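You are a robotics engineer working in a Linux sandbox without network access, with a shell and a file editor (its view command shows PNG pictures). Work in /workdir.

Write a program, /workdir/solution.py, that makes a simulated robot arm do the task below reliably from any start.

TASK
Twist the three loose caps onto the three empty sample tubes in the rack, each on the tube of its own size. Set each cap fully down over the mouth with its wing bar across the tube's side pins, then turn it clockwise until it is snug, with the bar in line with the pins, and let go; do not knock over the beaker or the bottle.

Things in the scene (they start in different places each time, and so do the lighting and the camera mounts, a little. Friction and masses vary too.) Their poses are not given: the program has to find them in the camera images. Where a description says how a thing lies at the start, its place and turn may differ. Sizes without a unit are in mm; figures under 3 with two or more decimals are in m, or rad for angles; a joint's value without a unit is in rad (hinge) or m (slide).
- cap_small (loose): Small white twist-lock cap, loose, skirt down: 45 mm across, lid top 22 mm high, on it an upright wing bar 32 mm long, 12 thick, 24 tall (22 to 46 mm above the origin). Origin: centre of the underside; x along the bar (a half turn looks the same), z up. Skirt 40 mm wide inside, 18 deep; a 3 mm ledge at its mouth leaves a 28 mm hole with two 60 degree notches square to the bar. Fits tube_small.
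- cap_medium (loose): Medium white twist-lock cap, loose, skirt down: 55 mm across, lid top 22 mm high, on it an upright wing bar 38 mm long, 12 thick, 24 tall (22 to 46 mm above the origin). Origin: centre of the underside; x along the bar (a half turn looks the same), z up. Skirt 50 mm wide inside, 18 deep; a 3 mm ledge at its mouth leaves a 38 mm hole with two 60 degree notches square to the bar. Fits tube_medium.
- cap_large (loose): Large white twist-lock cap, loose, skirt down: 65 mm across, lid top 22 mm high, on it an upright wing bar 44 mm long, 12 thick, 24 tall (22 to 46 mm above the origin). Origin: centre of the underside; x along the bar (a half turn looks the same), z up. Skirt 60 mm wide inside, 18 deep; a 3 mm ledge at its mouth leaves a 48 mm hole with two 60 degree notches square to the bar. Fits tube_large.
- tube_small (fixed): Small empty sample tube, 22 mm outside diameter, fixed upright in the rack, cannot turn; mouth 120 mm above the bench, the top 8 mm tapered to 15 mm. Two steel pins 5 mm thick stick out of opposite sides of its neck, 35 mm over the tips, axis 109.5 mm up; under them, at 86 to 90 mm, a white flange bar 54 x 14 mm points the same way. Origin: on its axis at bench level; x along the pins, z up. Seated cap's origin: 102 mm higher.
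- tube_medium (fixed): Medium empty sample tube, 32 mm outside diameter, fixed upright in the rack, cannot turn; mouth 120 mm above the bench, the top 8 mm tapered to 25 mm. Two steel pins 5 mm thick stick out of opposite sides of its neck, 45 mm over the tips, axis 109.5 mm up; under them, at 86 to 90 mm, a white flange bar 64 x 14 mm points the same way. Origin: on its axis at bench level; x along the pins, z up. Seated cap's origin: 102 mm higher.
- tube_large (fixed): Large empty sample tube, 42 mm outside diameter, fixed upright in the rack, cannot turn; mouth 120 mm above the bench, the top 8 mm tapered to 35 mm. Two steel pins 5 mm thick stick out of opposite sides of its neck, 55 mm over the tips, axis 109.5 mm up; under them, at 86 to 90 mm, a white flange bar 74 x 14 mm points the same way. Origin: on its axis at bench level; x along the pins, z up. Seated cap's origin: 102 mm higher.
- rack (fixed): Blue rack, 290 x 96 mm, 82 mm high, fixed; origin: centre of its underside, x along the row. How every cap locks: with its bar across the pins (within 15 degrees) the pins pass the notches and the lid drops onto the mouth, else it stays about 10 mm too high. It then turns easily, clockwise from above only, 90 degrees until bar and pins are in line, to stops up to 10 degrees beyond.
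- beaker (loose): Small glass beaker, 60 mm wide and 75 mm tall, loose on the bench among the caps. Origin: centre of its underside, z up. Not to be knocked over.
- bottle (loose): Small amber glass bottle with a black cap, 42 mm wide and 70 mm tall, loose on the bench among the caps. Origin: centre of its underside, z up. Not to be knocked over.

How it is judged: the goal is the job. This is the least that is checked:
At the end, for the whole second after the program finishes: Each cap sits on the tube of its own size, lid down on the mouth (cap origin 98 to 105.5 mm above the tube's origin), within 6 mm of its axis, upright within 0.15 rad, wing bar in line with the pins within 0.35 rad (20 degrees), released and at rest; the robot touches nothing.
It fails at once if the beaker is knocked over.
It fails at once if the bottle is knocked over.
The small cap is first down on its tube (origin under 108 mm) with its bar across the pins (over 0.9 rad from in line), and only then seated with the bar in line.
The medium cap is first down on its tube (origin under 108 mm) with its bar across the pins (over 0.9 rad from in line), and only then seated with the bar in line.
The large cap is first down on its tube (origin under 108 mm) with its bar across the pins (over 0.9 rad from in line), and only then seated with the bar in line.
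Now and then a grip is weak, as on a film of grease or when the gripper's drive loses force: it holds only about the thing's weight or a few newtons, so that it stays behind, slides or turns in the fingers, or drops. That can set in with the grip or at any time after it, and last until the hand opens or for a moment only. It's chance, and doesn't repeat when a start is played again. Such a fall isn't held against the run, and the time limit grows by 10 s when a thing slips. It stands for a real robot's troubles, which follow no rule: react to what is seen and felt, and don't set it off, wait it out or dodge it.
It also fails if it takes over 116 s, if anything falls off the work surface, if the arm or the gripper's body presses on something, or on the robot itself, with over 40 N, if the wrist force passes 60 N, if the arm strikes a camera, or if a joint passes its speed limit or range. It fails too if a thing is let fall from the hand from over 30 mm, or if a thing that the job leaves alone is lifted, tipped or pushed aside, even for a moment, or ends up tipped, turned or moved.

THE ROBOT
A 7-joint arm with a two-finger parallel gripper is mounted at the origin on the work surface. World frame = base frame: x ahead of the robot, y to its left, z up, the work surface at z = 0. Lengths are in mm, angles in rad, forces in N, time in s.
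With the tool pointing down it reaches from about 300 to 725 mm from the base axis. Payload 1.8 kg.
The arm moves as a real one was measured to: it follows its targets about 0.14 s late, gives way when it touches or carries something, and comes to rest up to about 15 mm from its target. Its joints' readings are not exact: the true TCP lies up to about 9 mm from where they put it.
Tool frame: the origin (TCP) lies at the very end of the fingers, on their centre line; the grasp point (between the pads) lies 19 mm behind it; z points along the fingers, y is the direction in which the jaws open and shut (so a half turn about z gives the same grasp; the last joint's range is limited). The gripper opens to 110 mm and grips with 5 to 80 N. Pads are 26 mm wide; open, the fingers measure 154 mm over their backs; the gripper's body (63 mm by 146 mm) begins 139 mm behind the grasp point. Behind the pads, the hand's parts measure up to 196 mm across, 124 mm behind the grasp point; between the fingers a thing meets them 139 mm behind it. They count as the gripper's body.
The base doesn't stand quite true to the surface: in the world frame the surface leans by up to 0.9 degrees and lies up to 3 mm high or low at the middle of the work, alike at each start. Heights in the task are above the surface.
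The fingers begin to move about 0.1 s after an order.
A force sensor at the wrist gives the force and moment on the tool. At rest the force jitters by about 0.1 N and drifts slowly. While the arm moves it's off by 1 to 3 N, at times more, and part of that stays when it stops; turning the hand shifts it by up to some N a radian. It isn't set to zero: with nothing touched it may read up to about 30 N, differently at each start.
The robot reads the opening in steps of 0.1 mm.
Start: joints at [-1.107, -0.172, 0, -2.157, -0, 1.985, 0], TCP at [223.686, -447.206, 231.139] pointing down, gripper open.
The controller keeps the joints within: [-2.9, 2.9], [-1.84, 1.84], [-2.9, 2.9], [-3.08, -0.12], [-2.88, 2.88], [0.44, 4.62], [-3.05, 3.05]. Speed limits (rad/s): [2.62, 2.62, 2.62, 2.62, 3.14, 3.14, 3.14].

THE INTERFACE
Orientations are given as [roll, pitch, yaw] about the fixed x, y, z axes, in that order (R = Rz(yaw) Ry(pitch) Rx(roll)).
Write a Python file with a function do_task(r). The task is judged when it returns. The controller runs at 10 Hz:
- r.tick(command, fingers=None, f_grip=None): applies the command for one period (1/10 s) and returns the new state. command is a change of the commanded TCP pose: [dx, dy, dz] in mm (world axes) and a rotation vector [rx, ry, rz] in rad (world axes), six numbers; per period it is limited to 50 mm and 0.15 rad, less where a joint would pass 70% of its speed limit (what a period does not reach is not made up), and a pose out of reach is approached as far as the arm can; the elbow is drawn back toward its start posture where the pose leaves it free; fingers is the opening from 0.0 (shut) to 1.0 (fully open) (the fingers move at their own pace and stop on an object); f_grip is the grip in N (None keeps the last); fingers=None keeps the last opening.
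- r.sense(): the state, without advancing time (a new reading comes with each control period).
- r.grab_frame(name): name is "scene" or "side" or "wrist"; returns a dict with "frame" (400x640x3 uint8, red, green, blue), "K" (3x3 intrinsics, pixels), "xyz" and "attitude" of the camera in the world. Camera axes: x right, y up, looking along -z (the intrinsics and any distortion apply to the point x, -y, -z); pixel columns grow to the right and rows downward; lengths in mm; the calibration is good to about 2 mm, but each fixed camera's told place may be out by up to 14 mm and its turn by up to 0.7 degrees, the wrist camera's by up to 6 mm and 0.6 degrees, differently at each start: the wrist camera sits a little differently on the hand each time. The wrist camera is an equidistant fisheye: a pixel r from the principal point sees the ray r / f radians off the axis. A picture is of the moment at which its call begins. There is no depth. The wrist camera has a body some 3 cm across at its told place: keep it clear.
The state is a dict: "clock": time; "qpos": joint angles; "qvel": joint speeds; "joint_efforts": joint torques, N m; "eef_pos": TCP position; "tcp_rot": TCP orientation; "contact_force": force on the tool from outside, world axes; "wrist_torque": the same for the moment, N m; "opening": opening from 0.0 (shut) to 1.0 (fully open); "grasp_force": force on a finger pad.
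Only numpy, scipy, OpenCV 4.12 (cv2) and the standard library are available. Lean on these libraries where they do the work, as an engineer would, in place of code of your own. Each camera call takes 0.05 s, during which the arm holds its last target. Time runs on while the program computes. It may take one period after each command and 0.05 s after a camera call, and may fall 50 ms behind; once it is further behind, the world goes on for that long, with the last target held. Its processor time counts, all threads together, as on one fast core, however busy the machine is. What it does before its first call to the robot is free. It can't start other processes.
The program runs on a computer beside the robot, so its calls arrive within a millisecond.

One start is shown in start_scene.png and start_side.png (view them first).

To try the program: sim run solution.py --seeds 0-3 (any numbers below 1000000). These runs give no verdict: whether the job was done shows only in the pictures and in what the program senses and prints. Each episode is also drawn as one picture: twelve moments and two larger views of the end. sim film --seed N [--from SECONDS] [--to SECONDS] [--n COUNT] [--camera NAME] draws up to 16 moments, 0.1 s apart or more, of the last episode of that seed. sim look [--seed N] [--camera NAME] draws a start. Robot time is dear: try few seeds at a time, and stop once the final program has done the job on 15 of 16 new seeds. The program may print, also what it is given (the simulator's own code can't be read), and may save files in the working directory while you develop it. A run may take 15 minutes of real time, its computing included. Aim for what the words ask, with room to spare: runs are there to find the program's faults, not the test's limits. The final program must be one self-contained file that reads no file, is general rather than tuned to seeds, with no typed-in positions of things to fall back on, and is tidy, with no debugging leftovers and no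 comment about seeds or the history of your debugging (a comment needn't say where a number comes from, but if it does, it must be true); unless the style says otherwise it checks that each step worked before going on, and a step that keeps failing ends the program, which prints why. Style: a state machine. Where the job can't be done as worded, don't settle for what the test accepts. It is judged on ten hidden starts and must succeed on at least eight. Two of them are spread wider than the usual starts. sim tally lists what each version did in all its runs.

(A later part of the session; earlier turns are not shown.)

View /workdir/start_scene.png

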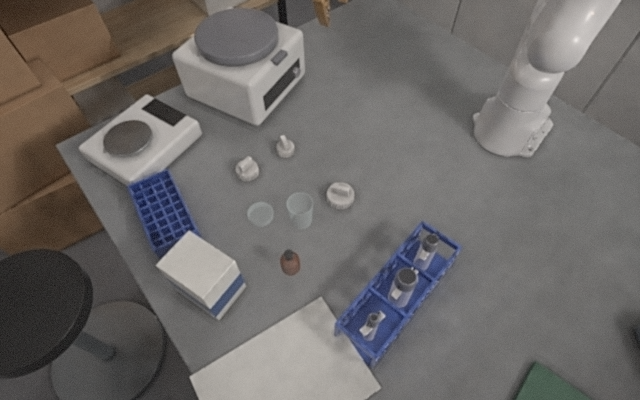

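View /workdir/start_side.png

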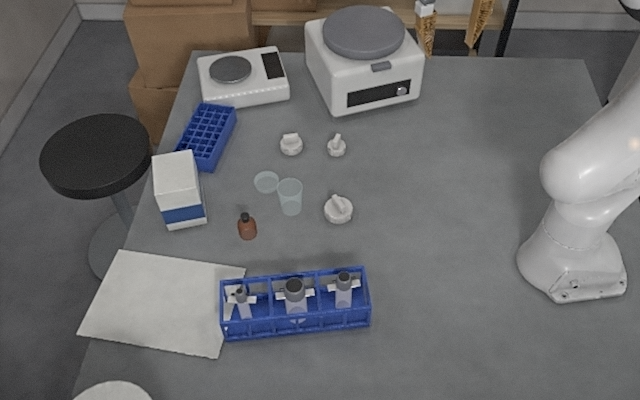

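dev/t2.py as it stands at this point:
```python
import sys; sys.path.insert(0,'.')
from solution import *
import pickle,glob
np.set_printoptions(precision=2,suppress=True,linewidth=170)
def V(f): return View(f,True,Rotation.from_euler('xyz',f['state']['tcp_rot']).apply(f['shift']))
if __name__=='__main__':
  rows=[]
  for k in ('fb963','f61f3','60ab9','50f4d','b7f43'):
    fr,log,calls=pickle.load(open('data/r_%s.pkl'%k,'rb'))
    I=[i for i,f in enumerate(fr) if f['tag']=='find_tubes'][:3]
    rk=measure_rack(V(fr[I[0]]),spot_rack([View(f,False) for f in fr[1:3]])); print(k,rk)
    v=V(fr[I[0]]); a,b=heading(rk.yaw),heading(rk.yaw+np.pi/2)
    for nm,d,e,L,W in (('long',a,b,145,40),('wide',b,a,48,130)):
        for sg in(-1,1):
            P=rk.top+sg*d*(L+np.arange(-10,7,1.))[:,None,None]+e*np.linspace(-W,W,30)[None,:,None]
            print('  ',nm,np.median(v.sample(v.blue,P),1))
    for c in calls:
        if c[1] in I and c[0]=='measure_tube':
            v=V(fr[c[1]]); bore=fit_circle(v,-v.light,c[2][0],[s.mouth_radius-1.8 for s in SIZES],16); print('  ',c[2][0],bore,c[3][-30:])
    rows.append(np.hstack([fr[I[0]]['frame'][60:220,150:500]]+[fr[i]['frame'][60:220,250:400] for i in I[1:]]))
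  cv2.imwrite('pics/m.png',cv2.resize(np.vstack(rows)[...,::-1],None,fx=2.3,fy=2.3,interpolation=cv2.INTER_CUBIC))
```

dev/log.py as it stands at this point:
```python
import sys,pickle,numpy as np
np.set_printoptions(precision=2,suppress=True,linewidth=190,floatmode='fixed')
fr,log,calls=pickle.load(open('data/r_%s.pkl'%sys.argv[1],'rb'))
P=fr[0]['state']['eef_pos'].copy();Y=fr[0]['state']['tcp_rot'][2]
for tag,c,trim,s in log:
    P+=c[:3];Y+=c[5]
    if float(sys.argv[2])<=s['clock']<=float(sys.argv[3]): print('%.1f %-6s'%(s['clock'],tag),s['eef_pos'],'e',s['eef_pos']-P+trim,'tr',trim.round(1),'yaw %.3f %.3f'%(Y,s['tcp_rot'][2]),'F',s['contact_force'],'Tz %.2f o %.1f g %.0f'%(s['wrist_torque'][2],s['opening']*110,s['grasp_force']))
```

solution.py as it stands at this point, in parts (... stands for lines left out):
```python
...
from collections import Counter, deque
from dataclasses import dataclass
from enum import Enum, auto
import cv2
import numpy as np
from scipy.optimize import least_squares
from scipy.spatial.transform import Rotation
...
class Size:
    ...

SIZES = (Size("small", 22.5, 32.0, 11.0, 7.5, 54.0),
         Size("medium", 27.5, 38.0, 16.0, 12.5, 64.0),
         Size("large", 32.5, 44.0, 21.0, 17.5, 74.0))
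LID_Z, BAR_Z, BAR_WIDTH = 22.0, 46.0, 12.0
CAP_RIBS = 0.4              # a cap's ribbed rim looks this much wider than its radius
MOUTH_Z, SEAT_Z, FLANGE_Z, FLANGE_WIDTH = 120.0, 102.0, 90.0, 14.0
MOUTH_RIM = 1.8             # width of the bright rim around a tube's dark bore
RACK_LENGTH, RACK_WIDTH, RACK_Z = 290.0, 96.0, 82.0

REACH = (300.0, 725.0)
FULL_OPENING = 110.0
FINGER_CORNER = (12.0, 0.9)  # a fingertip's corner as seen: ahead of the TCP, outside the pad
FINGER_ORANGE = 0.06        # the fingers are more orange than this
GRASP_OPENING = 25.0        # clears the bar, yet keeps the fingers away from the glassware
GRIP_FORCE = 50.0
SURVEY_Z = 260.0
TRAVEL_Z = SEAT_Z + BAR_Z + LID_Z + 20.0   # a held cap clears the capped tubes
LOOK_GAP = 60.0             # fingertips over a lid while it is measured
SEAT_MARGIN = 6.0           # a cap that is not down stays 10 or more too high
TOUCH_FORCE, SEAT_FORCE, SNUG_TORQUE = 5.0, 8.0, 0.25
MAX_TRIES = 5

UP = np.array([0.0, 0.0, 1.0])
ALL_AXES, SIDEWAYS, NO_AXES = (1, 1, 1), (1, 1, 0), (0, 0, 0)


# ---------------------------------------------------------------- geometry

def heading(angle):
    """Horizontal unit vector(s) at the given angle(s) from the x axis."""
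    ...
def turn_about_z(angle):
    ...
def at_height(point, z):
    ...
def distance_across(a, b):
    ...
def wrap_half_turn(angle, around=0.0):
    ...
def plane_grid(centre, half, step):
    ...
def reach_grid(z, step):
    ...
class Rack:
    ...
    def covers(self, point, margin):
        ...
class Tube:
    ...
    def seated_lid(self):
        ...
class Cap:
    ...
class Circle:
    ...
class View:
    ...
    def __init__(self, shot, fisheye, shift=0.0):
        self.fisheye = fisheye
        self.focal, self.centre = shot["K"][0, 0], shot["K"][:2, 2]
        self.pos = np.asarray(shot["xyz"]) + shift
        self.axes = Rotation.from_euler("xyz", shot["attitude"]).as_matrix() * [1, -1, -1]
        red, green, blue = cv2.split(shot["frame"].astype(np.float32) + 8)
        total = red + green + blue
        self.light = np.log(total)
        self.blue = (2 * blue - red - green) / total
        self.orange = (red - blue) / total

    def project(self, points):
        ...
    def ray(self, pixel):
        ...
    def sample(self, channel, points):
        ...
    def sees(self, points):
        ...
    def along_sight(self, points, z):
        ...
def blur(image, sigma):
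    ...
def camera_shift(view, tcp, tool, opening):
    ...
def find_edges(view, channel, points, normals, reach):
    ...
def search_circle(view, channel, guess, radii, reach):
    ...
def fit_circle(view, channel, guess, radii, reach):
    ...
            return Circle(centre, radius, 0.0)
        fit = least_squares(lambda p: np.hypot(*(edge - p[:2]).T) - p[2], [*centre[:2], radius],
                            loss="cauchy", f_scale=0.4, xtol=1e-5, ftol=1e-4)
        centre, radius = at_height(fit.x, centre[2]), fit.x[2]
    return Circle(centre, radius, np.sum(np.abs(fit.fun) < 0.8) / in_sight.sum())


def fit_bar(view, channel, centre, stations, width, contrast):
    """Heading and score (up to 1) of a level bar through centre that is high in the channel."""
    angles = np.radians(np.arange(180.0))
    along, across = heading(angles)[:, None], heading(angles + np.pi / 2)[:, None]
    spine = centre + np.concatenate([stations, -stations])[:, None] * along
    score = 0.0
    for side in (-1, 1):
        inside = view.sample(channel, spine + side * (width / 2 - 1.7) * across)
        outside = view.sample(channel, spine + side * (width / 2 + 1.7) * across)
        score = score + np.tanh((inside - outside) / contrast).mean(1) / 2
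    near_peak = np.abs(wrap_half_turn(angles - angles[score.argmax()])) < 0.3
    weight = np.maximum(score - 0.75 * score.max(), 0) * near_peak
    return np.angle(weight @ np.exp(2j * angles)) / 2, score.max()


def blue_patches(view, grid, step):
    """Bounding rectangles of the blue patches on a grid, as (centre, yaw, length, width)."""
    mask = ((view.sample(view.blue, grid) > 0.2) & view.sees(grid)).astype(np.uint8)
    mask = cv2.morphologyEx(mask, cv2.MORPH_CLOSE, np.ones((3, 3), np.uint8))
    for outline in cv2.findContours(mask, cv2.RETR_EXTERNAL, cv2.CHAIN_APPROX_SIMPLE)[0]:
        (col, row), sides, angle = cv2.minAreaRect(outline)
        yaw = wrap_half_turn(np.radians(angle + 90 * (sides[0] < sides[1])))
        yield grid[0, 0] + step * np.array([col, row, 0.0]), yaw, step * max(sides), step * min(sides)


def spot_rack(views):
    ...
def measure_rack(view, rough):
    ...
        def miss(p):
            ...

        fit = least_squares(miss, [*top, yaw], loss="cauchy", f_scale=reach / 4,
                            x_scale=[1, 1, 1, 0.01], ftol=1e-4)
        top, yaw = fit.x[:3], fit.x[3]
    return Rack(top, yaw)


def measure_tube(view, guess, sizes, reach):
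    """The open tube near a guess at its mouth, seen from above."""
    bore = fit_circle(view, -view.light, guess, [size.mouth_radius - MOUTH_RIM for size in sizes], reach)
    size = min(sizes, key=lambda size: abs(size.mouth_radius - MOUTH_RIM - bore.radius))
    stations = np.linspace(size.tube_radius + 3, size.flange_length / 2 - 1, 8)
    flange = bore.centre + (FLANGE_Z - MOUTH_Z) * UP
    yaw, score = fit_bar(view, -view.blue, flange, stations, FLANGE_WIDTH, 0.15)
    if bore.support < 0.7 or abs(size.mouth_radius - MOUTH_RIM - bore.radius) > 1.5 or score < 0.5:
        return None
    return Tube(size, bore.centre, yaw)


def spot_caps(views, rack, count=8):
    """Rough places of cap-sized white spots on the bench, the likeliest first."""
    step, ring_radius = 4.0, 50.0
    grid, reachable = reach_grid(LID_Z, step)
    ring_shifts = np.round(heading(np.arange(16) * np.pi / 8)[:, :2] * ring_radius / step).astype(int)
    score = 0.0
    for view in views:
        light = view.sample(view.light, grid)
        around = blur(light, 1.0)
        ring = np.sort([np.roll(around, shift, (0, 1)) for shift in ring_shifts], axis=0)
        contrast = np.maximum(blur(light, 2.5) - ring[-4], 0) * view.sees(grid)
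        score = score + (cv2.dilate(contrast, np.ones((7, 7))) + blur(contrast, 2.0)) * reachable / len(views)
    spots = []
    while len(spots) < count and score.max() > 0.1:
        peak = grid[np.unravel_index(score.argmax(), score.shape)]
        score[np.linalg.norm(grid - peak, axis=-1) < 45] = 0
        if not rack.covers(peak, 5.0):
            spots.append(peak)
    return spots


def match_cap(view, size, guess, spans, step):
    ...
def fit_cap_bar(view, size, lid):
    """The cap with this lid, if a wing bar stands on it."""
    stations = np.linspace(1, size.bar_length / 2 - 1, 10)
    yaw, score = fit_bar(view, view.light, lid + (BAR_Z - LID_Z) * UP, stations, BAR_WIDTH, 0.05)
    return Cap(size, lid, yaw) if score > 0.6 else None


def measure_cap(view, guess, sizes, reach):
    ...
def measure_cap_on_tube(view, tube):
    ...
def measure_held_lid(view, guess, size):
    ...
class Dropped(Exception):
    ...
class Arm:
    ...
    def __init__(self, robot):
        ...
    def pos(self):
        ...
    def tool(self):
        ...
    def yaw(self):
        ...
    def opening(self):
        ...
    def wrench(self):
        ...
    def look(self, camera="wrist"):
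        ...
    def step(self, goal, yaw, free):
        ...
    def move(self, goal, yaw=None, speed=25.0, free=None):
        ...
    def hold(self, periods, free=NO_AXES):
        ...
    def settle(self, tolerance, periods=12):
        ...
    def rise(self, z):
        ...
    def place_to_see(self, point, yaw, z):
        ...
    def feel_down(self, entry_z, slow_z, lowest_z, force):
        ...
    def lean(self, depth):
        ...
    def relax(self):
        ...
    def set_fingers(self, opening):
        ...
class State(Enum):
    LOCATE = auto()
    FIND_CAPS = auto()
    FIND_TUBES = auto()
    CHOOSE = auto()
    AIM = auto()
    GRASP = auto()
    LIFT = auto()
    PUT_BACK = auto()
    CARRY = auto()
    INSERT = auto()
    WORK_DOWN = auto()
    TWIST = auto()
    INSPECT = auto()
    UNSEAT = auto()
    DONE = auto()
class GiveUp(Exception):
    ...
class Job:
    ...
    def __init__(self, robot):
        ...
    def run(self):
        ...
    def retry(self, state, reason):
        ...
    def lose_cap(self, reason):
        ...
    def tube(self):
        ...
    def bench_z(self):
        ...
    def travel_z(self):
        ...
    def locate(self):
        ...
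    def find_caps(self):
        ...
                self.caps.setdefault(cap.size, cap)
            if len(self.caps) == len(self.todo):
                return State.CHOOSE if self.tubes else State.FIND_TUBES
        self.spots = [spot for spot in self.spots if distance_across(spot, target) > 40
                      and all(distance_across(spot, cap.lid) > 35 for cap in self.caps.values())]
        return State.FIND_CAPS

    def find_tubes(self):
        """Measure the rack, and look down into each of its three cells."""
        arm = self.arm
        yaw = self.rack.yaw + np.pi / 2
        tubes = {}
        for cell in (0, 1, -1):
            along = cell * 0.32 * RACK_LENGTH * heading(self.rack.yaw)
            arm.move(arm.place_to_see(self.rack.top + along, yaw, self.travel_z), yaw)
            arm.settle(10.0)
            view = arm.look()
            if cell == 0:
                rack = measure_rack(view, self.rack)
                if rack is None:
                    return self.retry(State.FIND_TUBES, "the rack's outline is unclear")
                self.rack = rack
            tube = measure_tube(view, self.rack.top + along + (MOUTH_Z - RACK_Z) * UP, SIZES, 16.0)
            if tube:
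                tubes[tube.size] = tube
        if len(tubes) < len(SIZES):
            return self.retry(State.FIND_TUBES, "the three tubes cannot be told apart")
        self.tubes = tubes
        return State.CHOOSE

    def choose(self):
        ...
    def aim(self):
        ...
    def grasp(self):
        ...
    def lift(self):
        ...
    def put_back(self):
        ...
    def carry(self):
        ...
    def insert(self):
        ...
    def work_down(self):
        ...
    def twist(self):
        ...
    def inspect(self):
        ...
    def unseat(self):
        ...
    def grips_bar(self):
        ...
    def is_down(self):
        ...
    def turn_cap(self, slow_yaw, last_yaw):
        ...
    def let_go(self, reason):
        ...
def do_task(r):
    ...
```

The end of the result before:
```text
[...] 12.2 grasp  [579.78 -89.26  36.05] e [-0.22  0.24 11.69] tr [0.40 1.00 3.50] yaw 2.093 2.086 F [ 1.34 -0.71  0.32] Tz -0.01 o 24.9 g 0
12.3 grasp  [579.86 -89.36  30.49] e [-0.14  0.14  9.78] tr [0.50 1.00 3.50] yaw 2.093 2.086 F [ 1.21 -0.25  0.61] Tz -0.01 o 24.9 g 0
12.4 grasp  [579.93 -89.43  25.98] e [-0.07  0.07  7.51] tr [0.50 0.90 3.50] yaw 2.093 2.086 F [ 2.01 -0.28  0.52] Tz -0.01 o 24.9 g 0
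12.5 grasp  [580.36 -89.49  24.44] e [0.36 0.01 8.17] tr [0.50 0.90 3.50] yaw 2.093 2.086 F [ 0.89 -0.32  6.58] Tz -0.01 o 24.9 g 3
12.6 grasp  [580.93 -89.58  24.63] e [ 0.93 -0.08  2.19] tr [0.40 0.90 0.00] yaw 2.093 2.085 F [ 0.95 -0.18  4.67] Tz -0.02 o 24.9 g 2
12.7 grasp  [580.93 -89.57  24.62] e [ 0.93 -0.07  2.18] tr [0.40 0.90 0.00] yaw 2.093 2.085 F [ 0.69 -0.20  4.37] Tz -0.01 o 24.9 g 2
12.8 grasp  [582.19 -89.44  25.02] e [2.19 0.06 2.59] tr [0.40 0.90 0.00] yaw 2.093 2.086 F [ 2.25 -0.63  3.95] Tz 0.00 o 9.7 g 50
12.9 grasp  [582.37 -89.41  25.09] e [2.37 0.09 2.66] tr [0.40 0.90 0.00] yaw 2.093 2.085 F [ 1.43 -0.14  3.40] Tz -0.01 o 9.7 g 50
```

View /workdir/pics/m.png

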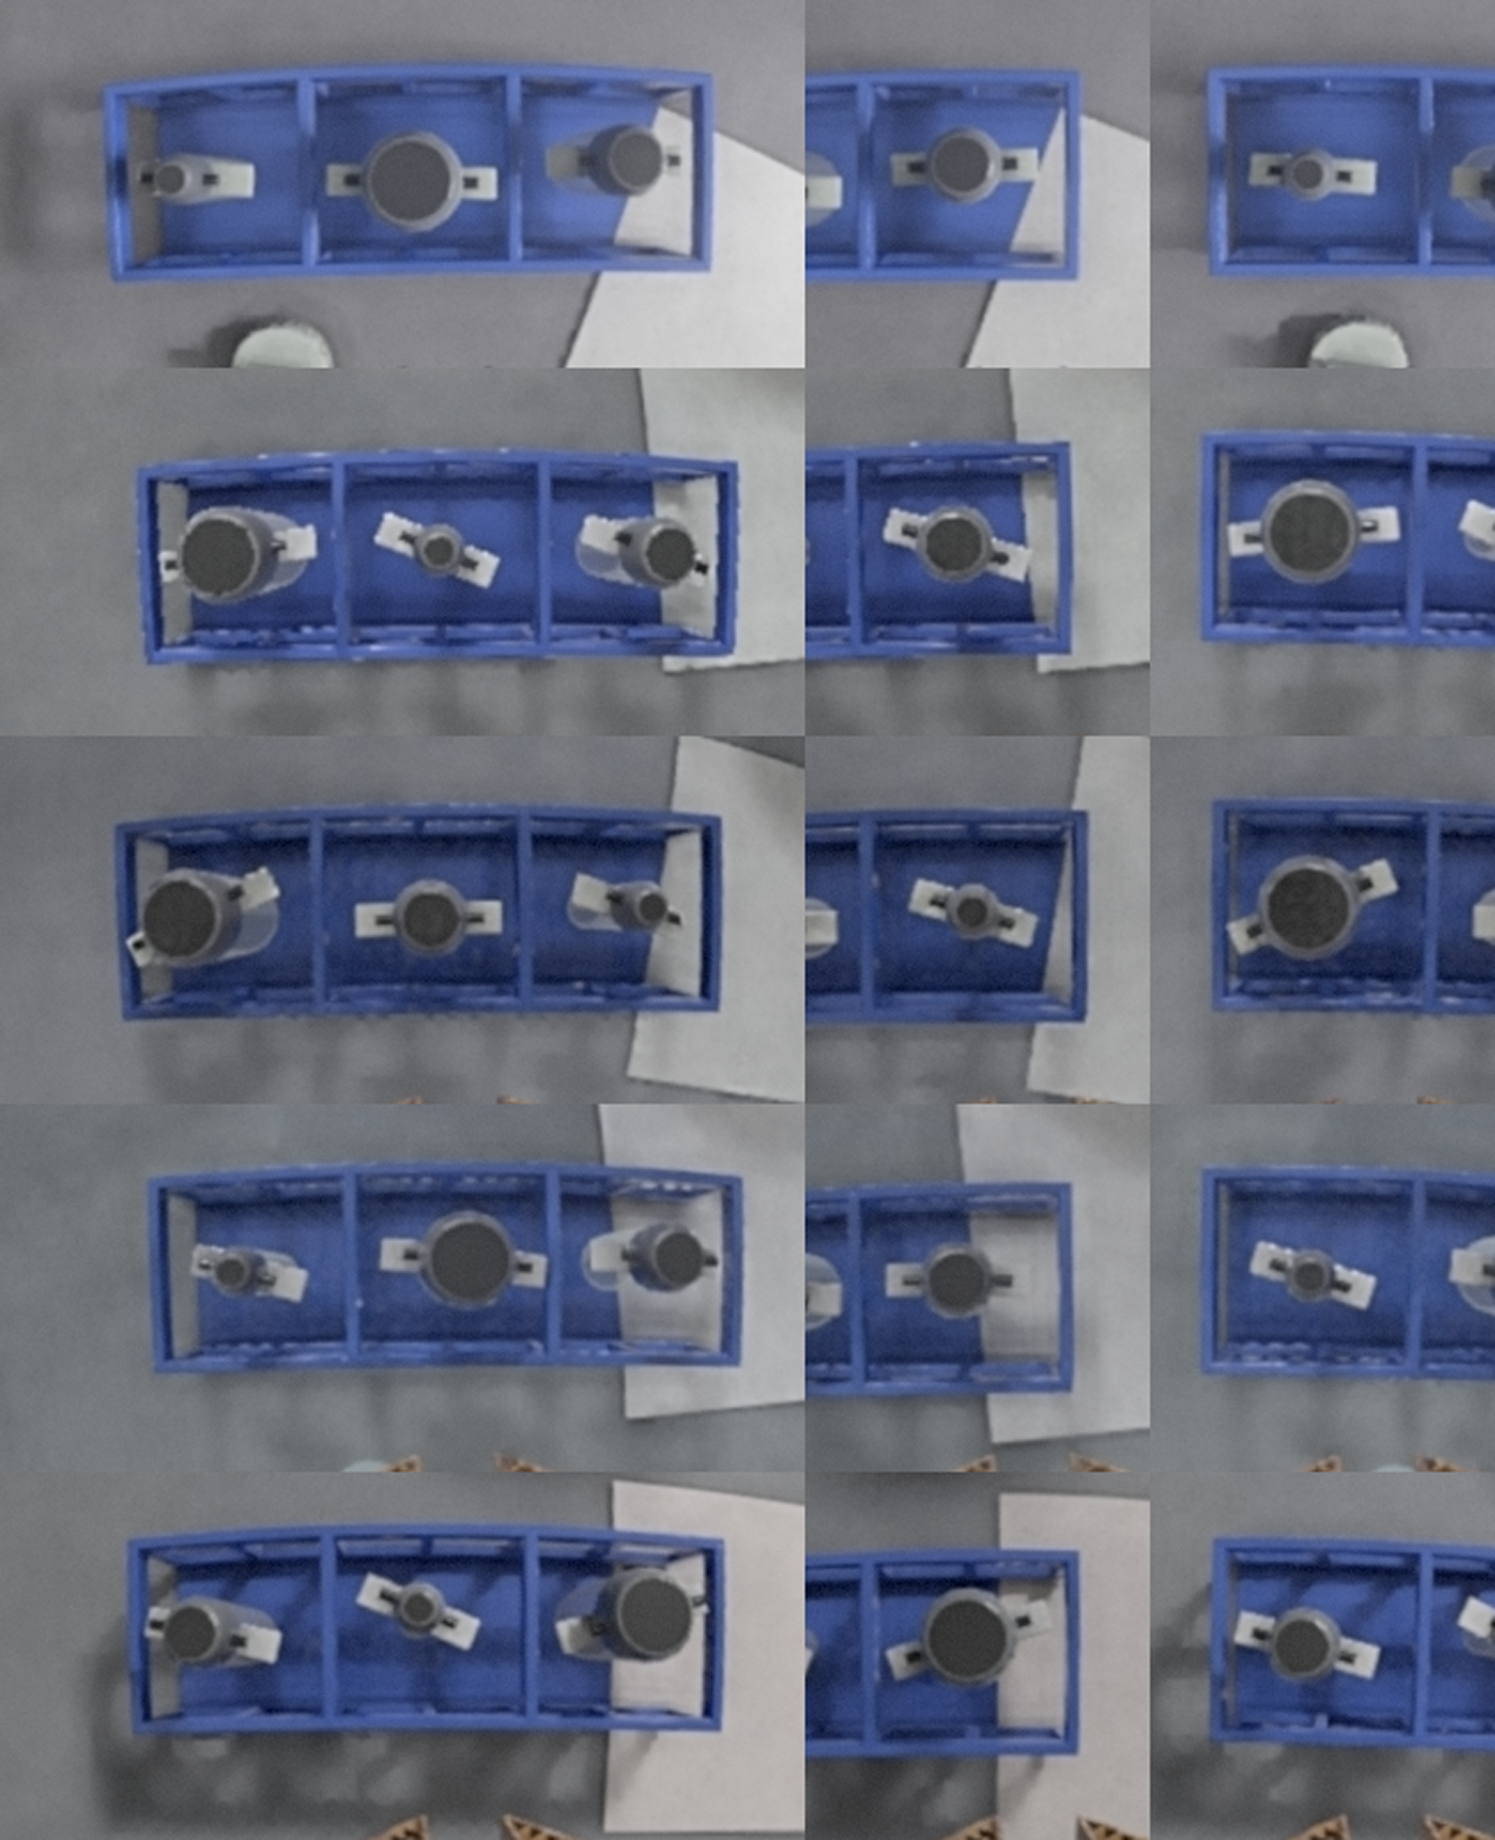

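```bash
cd /workdir; python3 - <<'E'
s=open('solution.py').read()
def rep(a,b,n=1):
    global s
    assert s.count(a)>=1,a
    s=s.replace(a,b)
rep("self.blue = (2 * blue - red - green) / total","self.blue = np.minimum((2 * blue - red - green) / total, 0.32)   # same in light and shade")
a=s.index("def fit_bar("); b=s.index("def blue_patches")
s=s[:a]+'''def bar_scores(view, channel, centre, span, width, contrast):
    """For each of BAR_HEADINGS, a score up to 1 for a level bar through centre that is high in the channel.

    The bar's long edges are looked for over `span`, a range of distances from the centre.
    """
    along, across = heading(BAR_HEADINGS)[:, None], heading(BAR_HEADINGS + np.pi / 2)[:, None]
    spine = centre + np.outer([-1, 1], np.linspace(*span, 10)).reshape(-1, 1) * along
    scores = 0.0
    for side in (-1, 1):
        inside = view.sample(channel, spine + side * (width / 2 - 1.7) * across)
        outside = view.sample(channel, spine + side * (width / 2 + 1.7) * across)
        scores = scores + np.tanh((inside - outside) / contrast).mean(1) / 2
    return scores


def peak_heading(scores):
    near_peak = np.abs(wrap_half_turn(BAR_HEADINGS - BAR_HEADINGS[scores.argmax()])) < 0.3
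    weight = np.maximum(scores - 0.75 * scores.max(), 0) * near_peak
    return np.angle(weight @ np.exp(2j * BAR_HEADINGS)) / 2


'''+s[b:]
a=s.index("    stations = np.linspace(size.tube_radius"); b=s.index("def spot_caps")
s=s[:a]+'''    neck = size.tube_radius
    flange = bar_scores(view, -view.blue, bore.centre + (FLANGE_Z - MOUTH_Z) * UP,
                        (neck + 3, size.flange_length / 2 - 1), FLANGE_WIDTH, 0.15)
    pins = bar_scores(view, -view.light, bore.centre + (PIN_Z - MOUTH_Z) * UP,
                      (neck + 1.5, neck + PIN_LENGTH - 1), PIN_WIDTH, 0.4)
    if bore.support < 0.6 or abs(size.mouth_radius - MOUTH_RIM - bore.radius) > 1.8 or max(flange + pins) < 0.6:
        return None
    return Tube(size, bore.centre, peak_heading(flange + pins))


'''+s[b:]
rep('''    stations = np.linspace(1, size.bar_length / 2 - 1, 10)
    yaw, score = fit_bar(view, view.light, lid + (BAR_Z - LID_Z) * UP, stations, BAR_WIDTH, 0.05)
    return Cap(size, lid, yaw) if score > 0.6 else None''','''    scores = bar_scores(view, view.light, lid + (BAR_Z - LID_Z) * UP, (1, size.bar_length / 2 - 1), BAR_WIDTH, 0.05)
    return Cap(size, lid, peak_heading(scores)) if scores.max() > 0.6 else None''')
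rep("MOUTH_RIM = ","PIN_Z, PIN_LENGTH, PIN_WIDTH = 109.5, 6.5, 5.0\nMOUTH_RIM = ")
rep("ALL_AXES, SIDEWAYS","BAR_HEADINGS = np.radians(np.arange(180.0))\nALL_AXES, SIDEWAYS")
open('solution.py','w').write(s)
E
cat > dev/t3.py <<'E'
from t2 import *
for p in sorted(glob.glob('data/r_*.pkl')):
    fr,log,calls=pickle.load(open(p,'rb'))
    I=[i for i,f in enumerate(fr) if f['tag']=='find_tubes'][:3]
    rk=measure_rack(V(fr[I[0]]),spot_rack([View(f,False) for f in fr[1:3]])); print(p,rk)
    for c in calls:
        if c[1] in I and c[0]=='measure_tube':
            v=V(fr[c[1]]); g=at_height(c[2][0],rk.top[2]+38); t=measure_tube(v,g,SIZES,16); s=t.size
            bore=fit_circle(v,-v.light,g,[s.mouth_radius-1.8],16)
            fl=bar_scores(v,-v.blue,t.mouth-30*UP,(s.tube_radius+3,s.flange_length/2-1),14,.15);pi=bar_scores(v,-v.light,t.mouth-10.5*UP,(s.tube_radius+1.5,s.tube_radius+5.5),5,.4)
            print('  ',s.name,t.mouth,np.array([bore.radius-s.mouth_radius,bore.support]),np.degrees([t.yaw,peak_heading(fl),peak_heading(pi)]),np.array([fl.max(),pi.max()]))
E
python3 dev/t3.py; python3 dev/log.py f61f3 53 56.3; sim film --seed 2 --from 50 --to 58 --n 8 --camera side
```

```text
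data/r_50f4d.pkl Rack(top=array([577.67, 154.87,  82.92]), yaw=np.float64(-0.20188036497969739))
   large [581.66 154.4  120.92] [-1.82  0.99] [-18.15 -18.27 -18.06] [0.89 0.96]
   medium [669.65 137.63 120.92] [-1.04  0.81] [-14.15 -16.46 -13.32] [0.46 0.81]
   small [484.53 172.94 120.92] [-1.93  1.  ] [-28.43 -28.67 -28.17] [0.89 0.96]
data/r_60ab9.pkl Rack(top=array([539.32, 137.08,  83.09]), yaw=np.float64(0.044188620432984334))
   medium [541.55 132.53 121.09] [-1.85  1.  ] [3.19 3.33 3.05] [0.94 0.95]
   small [632.21 142.37 121.09] [-1.78  1.  ] [-15.27 -15.5  -15.01] [0.92 0.96]
   large [438.54 131.94 121.09] [-1.96  1.  ] [26.01 26.15 25.89] [0.9  0.96]
data/r_b7f43.pkl Rack(top=array([572.1 , 174.47,  84.79]), yaw=np.float64(-0.10941339719214589))
   small [566.39 181.25 122.79] [-2.09  1.  ] [-30.2  -30.44 -29.96] [0.9  0.95]
   large [665.1  170.52 122.79] [-2.04  1.  ] [11.02 10.72 11.3 ] [0.44 0.98]
   medium [470.83 184.07 122.79] [-2.02  1.  ] [-19.96 -19.57 -20.18] [0.9  0.97]
data/r_f61f3.pkl Rack(top=array([548.43, 141.05,  84.76]), yaw=np.float64(-0.2073884535949725))
   small [544.63 143.6  122.76] [-1.99  1.  ] [-35.16 -35.13 -35.19] [0.91 0.96]
   medium [639.5  124.33 122.76] [-1.8  1. ] [-29.89 -30.09 -29.74] [0.87 0.97]
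   large [455.49 162.93 122.76] [-2.08  1.  ] [-5.61 -4.97 -6.2 ] [0.91 0.88]
data/r_fb963.pkl Rack(top=array([558.16, 184.07,  84.09]), yaw=np.float64(0.2284169905120478))
   large [559.05 178.22 122.09] [-1.96  1.  ] [10.74 10.61 10.85] [0.92 0.95]
   medium [646.62 208.2  122.09] [-1.88  1.  ] [15.2  15.09 15.29] [0.88 0.93]
   small [462.63 160.77 122.09] [-1.89  1.  ] [8.21 8.53 7.87] [0.92 0.94]
53.0 work_down [544.94 143.69 127.49] e [ 7.86 -0.65 17.48] tr [ 0.80 -0.40  3.00] yaw 1.028 0.920 F [-0.39 -2.62  3.39] Tz -0.03 o 9.7 g 51
53.1 work_down [544.95 143.78 127.46] e [ 8.59  2.77 17.45] tr [ 0.80 -0.40  3.00] yaw 1.083 0.981 F [-1.08 -1.93  3.71] Tz -0.03 o 9.7 g 51
53.2 work_down [545.04 143.70 127.46] e [ 7.52  5.49 17.45] tr [ 0.80 -0.40  3.00] yaw 1.063 1.029 F [-2.56 -1.04  4.27] Tz -0.02 o 9.7 g 51
53.3 work_down [545.13 143.51 127.46] e [ 5.37  6.69 17.45] tr [ 0.80 -0.40  3.00] yaw 0.982 1.035 F [-3.16  0.75  3.97] Tz -0.03 o 9.7 g 51
53.4 work_down [545.29 142.99 127.47] e [ 3.36  5.95 17.46] tr [ 0.80 -0.40  3.00] yaw 0.890 1.001 F [-2.56  0.65  4.63] Tz -0.01 o 9.7 g 51
53.5 work_down [545.38 142.47 127.45] e [ 2.24  4.17 17.44] tr [ 0.80 -0.40  3.00] yaw 0.846 0.940 F [-5.56 -0.24  6.04] Tz 0.02 o 9.7 g 51
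53.6 work_down [545.26 142.48 127.44] e [ 2.18  2.82 17.43] tr [ 0.80 -0.40  3.00] yaw 0.878 0.901 F [-5.56 -0.54  6.84] Tz 0.01 o 9.7 g 51
53.7 work_down [545.24 142.56 127.45] e [ 3.09  2.34 17.44] tr [ 0.80 -0.40  3.00] yaw 0.965 0.902 F [-4.80 -1.96  6.84] Tz -0.03 o 9.7 g 51
53.8 work_down [545.20 142.69 127.45] e [ 3.06  2.47 17.44] tr [ 0.80 -0.40  3.00] yaw 0.965 0.929 F [-2.56 -0.15  4.53] Tz -0.04 o 9.7 g 51
53.9 work_down [545.69 142.50 127.21] e [ 3.54  2.28 17.20] tr [ 0.80 -0.40  3.00] yaw 0.965 0.942 F [-1.15 -1.22  1.64] Tz -0.02 o 13.0 g 4
54.0 work_down [545.85 142.35 127.20] e [ 3.70  2.13 17.19] tr [ 0.80 -0.40  3.00] yaw 0.965 0.947 F [-1.76 -1.20  1.75] Tz -0.03 o 13.4 g 4
54.1 work_down [545.87 142.36 127.20] e [ 3.72  2.14 14.00] tr [ 0.80 -0.40  0.00] yaw 0.965 0.949 F [-1.81 -1.03  1.75] Tz -0.03 o 13.5 g 4
54.2 work_down [545.88 142.35 127.20] e [ 3.73  2.13 14.00] tr [ 0.80 -0.40  0.00] yaw 0.965 0.950 F [-1.74 -1.14  1.66] Tz -0.03 o 13.5 g 4
54.3 work_down [545.88 142.35 127.21] e [ 3.73  2.13 14.01] tr [ 0.80 -0.40  0.00] yaw 0.965 0.950 F [-1.94 -1.08  1.67] Tz -0.03 o 13.5 g 4
54.4 work_down [545.88 142.34 127.20] e [ 3.73  2.12 13.99] tr [ 0.80 -0.40  0.00] yaw 0.965 0.950 F [-1.60 -0.91  1.67] Tz -0.03 o 13.5 g 4
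54.5 work_down [545.88 142.34 127.20] e [ 3.73  2.12 13.99] tr [ 0.80 -0.40  0.00] yaw 0.965 0.950 F [-1.80 -0.85  1.89] Tz -0.03 o 13.5 g 4
54.6 work_down [545.88 142.33 127.20] e [ 3.73  2.11 14.00] tr [ 0.80 -0.40  0.00] yaw 0.965 0.950 F [-1.78 -0.94  1.71] Tz -0.03 o 13.5 g 4
54.7 work_down [545.88 142.34 127.20] e [ 3.73  2.12 14.00] tr [ 0.80 -0.40  0.00] yaw 0.965 0.950 F [-1.82 -1.01  1.68] Tz -0.04 o 13.5 g 4
54.8 work_down [545.88 142.35 127.20] e [ 3.73  2.13 14.00] tr [ 0.80 -0.40  0.00] yaw 0.965 0.950 F [-1.79 -0.89  1.90] Tz -0.03 o 13.5 g 4
54.9 work_down [545.88 142.34 127.20] e [ 3.73  2.12 14.00] tr [ 0.80 -0.40  0.00] yaw 0.965 0.950 F [-1.76 -0.91  1.81] Tz -0.03 o 13.5 g 4
55.0 work_down [545.88 142.35 127.20] e [ 3.73  2.13 14.00] tr [ 0.80 -0.40  0.00] yaw 0.965 0.950 F [-1.61 -0.89  1.94] Tz -0.03 o 13.5 g 4
55.1 work_down [545.67 142.67 127.16] e [ 3.52  2.45 13.96] tr [ 0.80 -0.40  0.00] yaw 0.965 0.951 F [-4.58 -1.26  4.68] Tz -0.00 o 9.7 g 52
55.2 work_down [545.59 142.66 127.05] e [ 3.44  2.44 13.85] tr [ 0.80 -0.40  0.00] yaw 0.965 0.952 F [-1.59 -0.51  0.01] Tz -0.01 o 9.8 g 30
55.3 work_down [545.54 142.58 126.61] e [ 3.39  2.36 10.28] tr [ 0.80 -0.40  0.00] yaw 0.965 0.951 F [-1.60 -0.38  0.06] Tz -0.02 o 12.0 g 4
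55.4 work_down [545.68 142.29 126.63] e [3.53 2.07 2.04] tr [ 0.10 -0.90  0.00] yaw 0.965 0.951 F [-0.56 -0.95 -0.21] Tz -0.03 o 12.8 g 3
55.5 work_down [546.39 141.74 127.26] e [ 4.24  1.52 -8.98] tr [-0.70 -1.40  0.00] yaw 0.965 0.951 F [-0.41 -0.87 -3.82] Tz -0.02 o 14.5 g 2
55.6 work_down [545.77 140.77 128.90] e [  3.62   0.55 -20.72] tr [-1.60 -1.70  0.00] yaw 0.965 0.951 F [ 0.15 -1.05 -8.29] Tz -0.02 o 14.5 g 0
55.7 work_down [543.76 139.74 133.89] e [  1.61  -0.48 -29.10] tr [-1.60 -1.70  0.00] yaw 0.965 0.951 F [-1.85 -0.70 -8.13] Tz -0.02 o 11.9 g 1
55.8 work_down [543.24 139.37 144.43] e [  1.09  -0.85 -30.23] tr [-1.60 -1.70  0.00] yaw 0.965 0.950 F [-0.57 -0.85 -7.41] Tz -0.02 o 11.7 g 1
55.9 work_down [543.74 139.34 158.01] e [  1.59  -0.88 -24.89] tr [-1.60 -1.70  0.00] yaw 0.965 0.950 F [-0.95 -0.31 -6.12] Tz -0.02 o 4.2 g 0
56.0 work_down [544.30 139.38 170.59] e [  2.15  -0.84 -15.45] tr [-2.00 -1.50  0.00] yaw 0.965 0.950 F [-1.75 -1.52 -6.13] Tz -0.01 o 0.5 g 0
56.1 find_caps [544.26 139.32 178.65] e [ 3.95  0.19 -9.46] tr [-2.50 -1.30  0.00] yaw 0.945 0.950 F [ 0.09 -1.61 -5.57] Tz -0.02 o 0.5 g 0
56.2 find_caps [543.01 138.30 182.20] e [  7.71   2.12 -11.52] tr [-2.90 -1.20  0.00] yaw 0.891 0.945 F [ 0.08 -0.62 -6.68] Tz -0.02 o 19.6 g 0
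56.3 find_caps [540.62 136.08 185.12] e [ 12.70   4.25 -16.89] tr [-3.30 -0.80  0.00] yaw 0.811 0.910 F [-1.63 -1.59 -8.31] Tz -0.01 o 24.4 g 0
picture: /workdir/pics/part_0_2.png
```

View /workdir/pics/part_0_2.png

```bash
cd /workdir; python3 dev/log.py f61f3 49 53 | cut -c1-200
```

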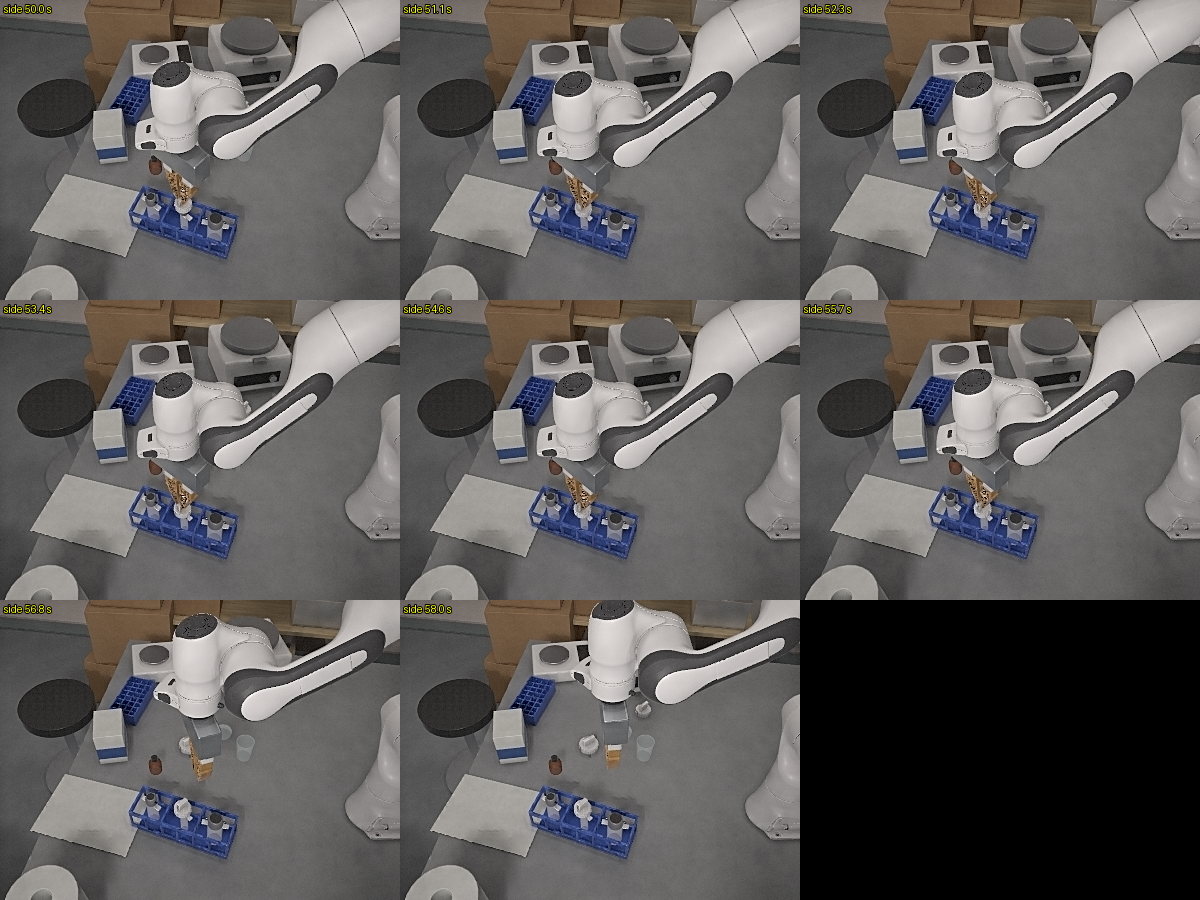

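```text
49.0 insert [542.99 142.00 184.50] e [ 0.84  1.78 -1.53] tr [3.00 1.00 3.00] yaw 0.965 0.974 F [-0.81 -0.87 -6.82] Tz -0.02 o 9.7 g 51
49.1 insert [543.36 140.43 184.55] e [ 1.21  0.21 -1.48] tr [2.80 0.60 3.00] yaw 0.965 0.971 F [-0.68 -1.19 -6.66] Tz -0.01 o 9.7 g 51
49.2 insert [543.47 139.72 184.52] e [ 1.32 -0.50 -1.52] tr [2.50 0.50 3.00] yaw 0.965 0.970 F [-0.50 -1.12 -6.87] Tz -0.02 o 9.7 g 51
49.3 insert [543.43 139.70 184.42] e [ 1.28 -0.52  4.39] tr [2.20 0.60 3.00] yaw 0.965 0.970 F [-0.20 -1.19 -6.97] Tz -0.02 o 9.7 g 51
49.4 insert [543.02 140.02 183.24] e [ 0.87 -0.20  9.20] tr [1.90 0.80 3.00] yaw 0.965 0.970 F [-0.24 -1.18 -6.49] Tz -0.02 o 9.7 g 51
49.5 insert [542.24 140.35 180.04] e [ 0.09  0.13 12.00] tr [1.70 0.80 3.00] yaw 0.965 0.971 F [-0.15 -1.72 -7.19] Tz -0.02 o 9.7 g 51
49.6 insert [542.51 140.82 174.99] e [ 0.36  0.60 12.95] tr [1.70 0.80 3.00] yaw 0.965 0.972 F [ 0.39 -1.22 -6.55] Tz -0.02 o 9.7 g 51
49.7 insert [543.07 141.13 168.52] e [ 0.92  0.91 12.48] tr [1.60 0.60 3.00] yaw 0.965 0.972 F [ 0.18 -0.04 -6.71] Tz -0.02 o 9.7 g 51
49.8 insert [543.29 141.20 161.56] e [ 1.14  0.98 11.53] tr [1.40 0.40 3.00] yaw 0.965 0.971 F [-0.04 -0.80 -7.17] Tz -0.02 o 9.7 g 51
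49.9 insert [543.11 141.10 155.15] e [0.96 0.88 5.91] tr [1.20 0.20 3.00] yaw 0.965 0.971 F [-0.37 -1.31 -7.09] Tz -0.02 o 9.7 g 51
50.0 insert [542.70 140.87 150.79] e [0.55 0.65 7.34] tr [1.00 0.00 3.00] yaw 0.965 0.971 F [ 0.00 -1.56 -7.09] Tz -0.02 o 9.7 g 51
50.1 insert [542.75 140.75 147.38] e [0.60 0.53 8.62] tr [ 0.90 -0.10  3.00] yaw 0.965 0.970 F [-0.33 -1.91 -7.49] Tz -0.01 o 9.7 g 51
50.2 insert [542.62 140.63 143.70] e [0.47 0.41 8.78] tr [ 0.70 -0.20  3.00] yaw 0.965 0.970 F [-0.28 -1.95 -6.81] Tz -0.01 o 9.7 g 51
50.3 insert [542.29 140.50 139.83] e [0.14 0.28 7.82] tr [ 0.60 -0.30  3.00] yaw 0.965 0.970 F [-0.44 -1.43 -6.49] Tz -0.02 o 9.7 g 51
50.4 insert [541.99 140.38 136.27] e [-0.16  0.16  6.46] tr [ 0.60 -0.40  3.00] yaw 0.965 0.970 F [-0.58 -1.66 -7.11] Tz -0.02 o 9.7 g 51
50.5 insert [541.83 140.29 133.43] e [-0.32  0.07  5.82] tr [ 0.60 -0.40  3.00] yaw 0.965 0.970 F [-0.49 -0.90 -7.50] Tz -0.02 o 9.7 g 51
50.6 insert [541.87 140.24 131.23] e [-0.28  0.02  5.82] tr [ 0.70 -0.40  3.00] yaw 0.965 0.970 F [-0.15 -1.13 -6.86] Tz -0.02 o 9.7 g 51
50.7 insert [541.98 140.21 129.30] e [-0.17 -0.01  6.09] tr [ 0.80 -0.40  3.00] yaw 0.965 0.969 F [-0.35 -1.76 -6.97] Tz -0.02 o 9.7 g 51
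50.8 insert [542.12 140.19 127.62] e [-0.03 -0.03  6.61] tr [ 0.80 -0.40  3.00] yaw 0.965 0.969 F [-2.55 -1.74  0.19] Tz -0.01 o 9.7 g 51
50.9 insert [542.63 140.25 127.68] e [0.48 0.03 8.87] tr [ 0.80 -0.40  3.00] yaw 0.965 0.969 F [-0.90 -1.09 -3.56] Tz -0.01 o 9.7 g 51
51.0 insert [542.89 140.30 127.63] e [ 0.74  0.08 11.02] tr [ 0.80 -0.40  3.00] yaw 0.965 0.969 F [-1.43 -1.31 -2.03] Tz -0.01 o 9.7 g 51
51.1 insert [543.20 140.37 127.59] e [ 1.05  0.15 13.18] tr [ 0.80 -0.40  3.00] yaw 0.965 0.969 F [-1.76 -1.59 -0.84] Tz -0.01 o 9.7 g 51
51.2 insert [543.52 140.42 127.55] e [ 1.37  0.20 15.34] tr [ 0.80 -0.40  3.00] yaw 0.965 0.969 F [-2.43 -1.71  0.23] Tz -0.01 o 9.7 g 51
51.3 insert [543.83 140.48 127.51] e [ 1.68  0.26 17.50] tr [ 0.80 -0.40  3.00] yaw 0.965 0.970 F [-2.76 -1.64  1.97] Tz -0.00 o 9.7 g 51
51.4 work_down [544.06 140.52 127.49] e [ 1.91  0.30 17.48] tr [ 0.80 -0.40  3.00] yaw 0.965 0.970 F [-2.85 -1.80  2.36] Tz -0.01 o 9.7 g 51
51.5 work_down [544.13 140.63 127.52] e [ 1.05 -0.16 17.51] tr [ 0.80 -0.40  3.00] yaw 1.053 0.976 F [-2.82 -2.73  1.33] Tz -0.02 o 9.7 g 51
51.6 work_down [544.58 140.93 127.53] e [ 1.44 -1.21 17.52] tr [ 0.80 -0.40  3.00] yaw 1.085 1.015 F [-2.66 -2.37  1.13] Tz -0.02 o 9.7 g 51
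51.7 work_down [544.80 141.28 127.52] e [ 2.86 -2.12 17.51] tr [ 0.80 -0.40  3.00] yaw 1.041 1.038 F [-1.94 -3.17  1.76] Tz 0.00 o 9.7 g 51
51.8 work_down [544.84 141.31 127.50] e [ 5.08 -2.31 17.49] tr [ 0.80 -0.40  3.00] yaw 0.949 1.029 F [-2.25 -1.58  2.02] Tz 0.01 o 9.7 g 51
51.9 work_down [544.82 141.81 127.47] e [ 7.31 -0.42 17.46] tr [ 0.80 -0.40  3.00] yaw 0.867 0.977 F [-2.43 -1.57  4.43] Tz 0.01 o 9.7 g 51
52.0 work_down [544.80 142.22 127.44] e [ 8.45  2.79 17.43] tr [ 0.80 -0.40  3.00] yaw 0.848 0.918 F [-2.49 -0.92  4.81] Tz -0.01 o 9.7 g 51
52.1 work_down [544.83 142.18 127.43] e [ 7.75  6.09 17.42] tr [ 0.80 -0.40  3.00] yaw 0.903 0.894 F [-2.65 -0.15  5.11] Tz 0.01 o 9.7 g 51
52.2 work_down [544.90 142.13 127.45] e [ 5.13  8.61 17.44] tr [ 0.80 -0.40  3.00] yaw 0.998 0.908 F [-2.31  1.07  5.18] Tz -0.05 o 9.7 g 51
52.3 work_down [545.07 141.91 127.47] e [ 1.38  9.07 17.46] tr [ 0.80 -0.40  3.00] yaw 1.072 0.965 F [-3.53  1.39  3.29] Tz -0.04 o 9.7 g 51
52.4 work_down [545.22 141.54 127.49] e [-2.28  7.05 17.48] tr [ 0.80 -0.40  3.00] yaw 1.078 1.023 F [-3.84  1.39  2.77] Tz -0.03 o 9.7 g 51
52.5 work_down [545.28 141.45 127.49] e [-4.56  3.38 17.48] tr [ 0.80 -0.40  3.00] yaw 1.013 1.040 F [-3.34  0.89  3.15] Tz -0.02 o 9.7 g 51
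52.6 work_down [545.26 141.52 127.50] e [-4.57 -0.85 17.49] tr [ 0.80 -0.40  3.00] yaw 0.918 1.020 F [-5.02 -0.75  5.02] Tz 0.03 o 9.7 g 51
52.7 work_down [545.14 141.96 127.48] e [-2.36 -3.98 17.47] tr [ 0.80 -0.40  3.00] yaw 0.852 0.959 F [-5.33 -2.69  5.07] Tz 0.02 o 9.7 g 51
52.8 work_down [545.04 142.97 127.51] e [ 1.36 -4.63 17.50] tr [ 0.80 -0.40  3.00] yaw 0.859 0.905 F [-2.47 -3.24  2.60] Tz -0.01 o 9.7 g 51
52.9 work_down [545.00 143.55 127.54] e [ 5.23 -3.36 17.53] tr [ 0.80 -0.40  3.00] yaw 0.933 0.893 F [-1.25 -4.16  1.29] Tz -0.00 o 9.7 g 51
53.0 work_down [544.94 143.69 127.49] e [ 7.86 -0.65 17.48] tr [ 0.80 -0.40  3.00] yaw 1.028 0.920 F [-0.39 -2.62  3.39] Tz -0.03 o 9.7 g 51
```

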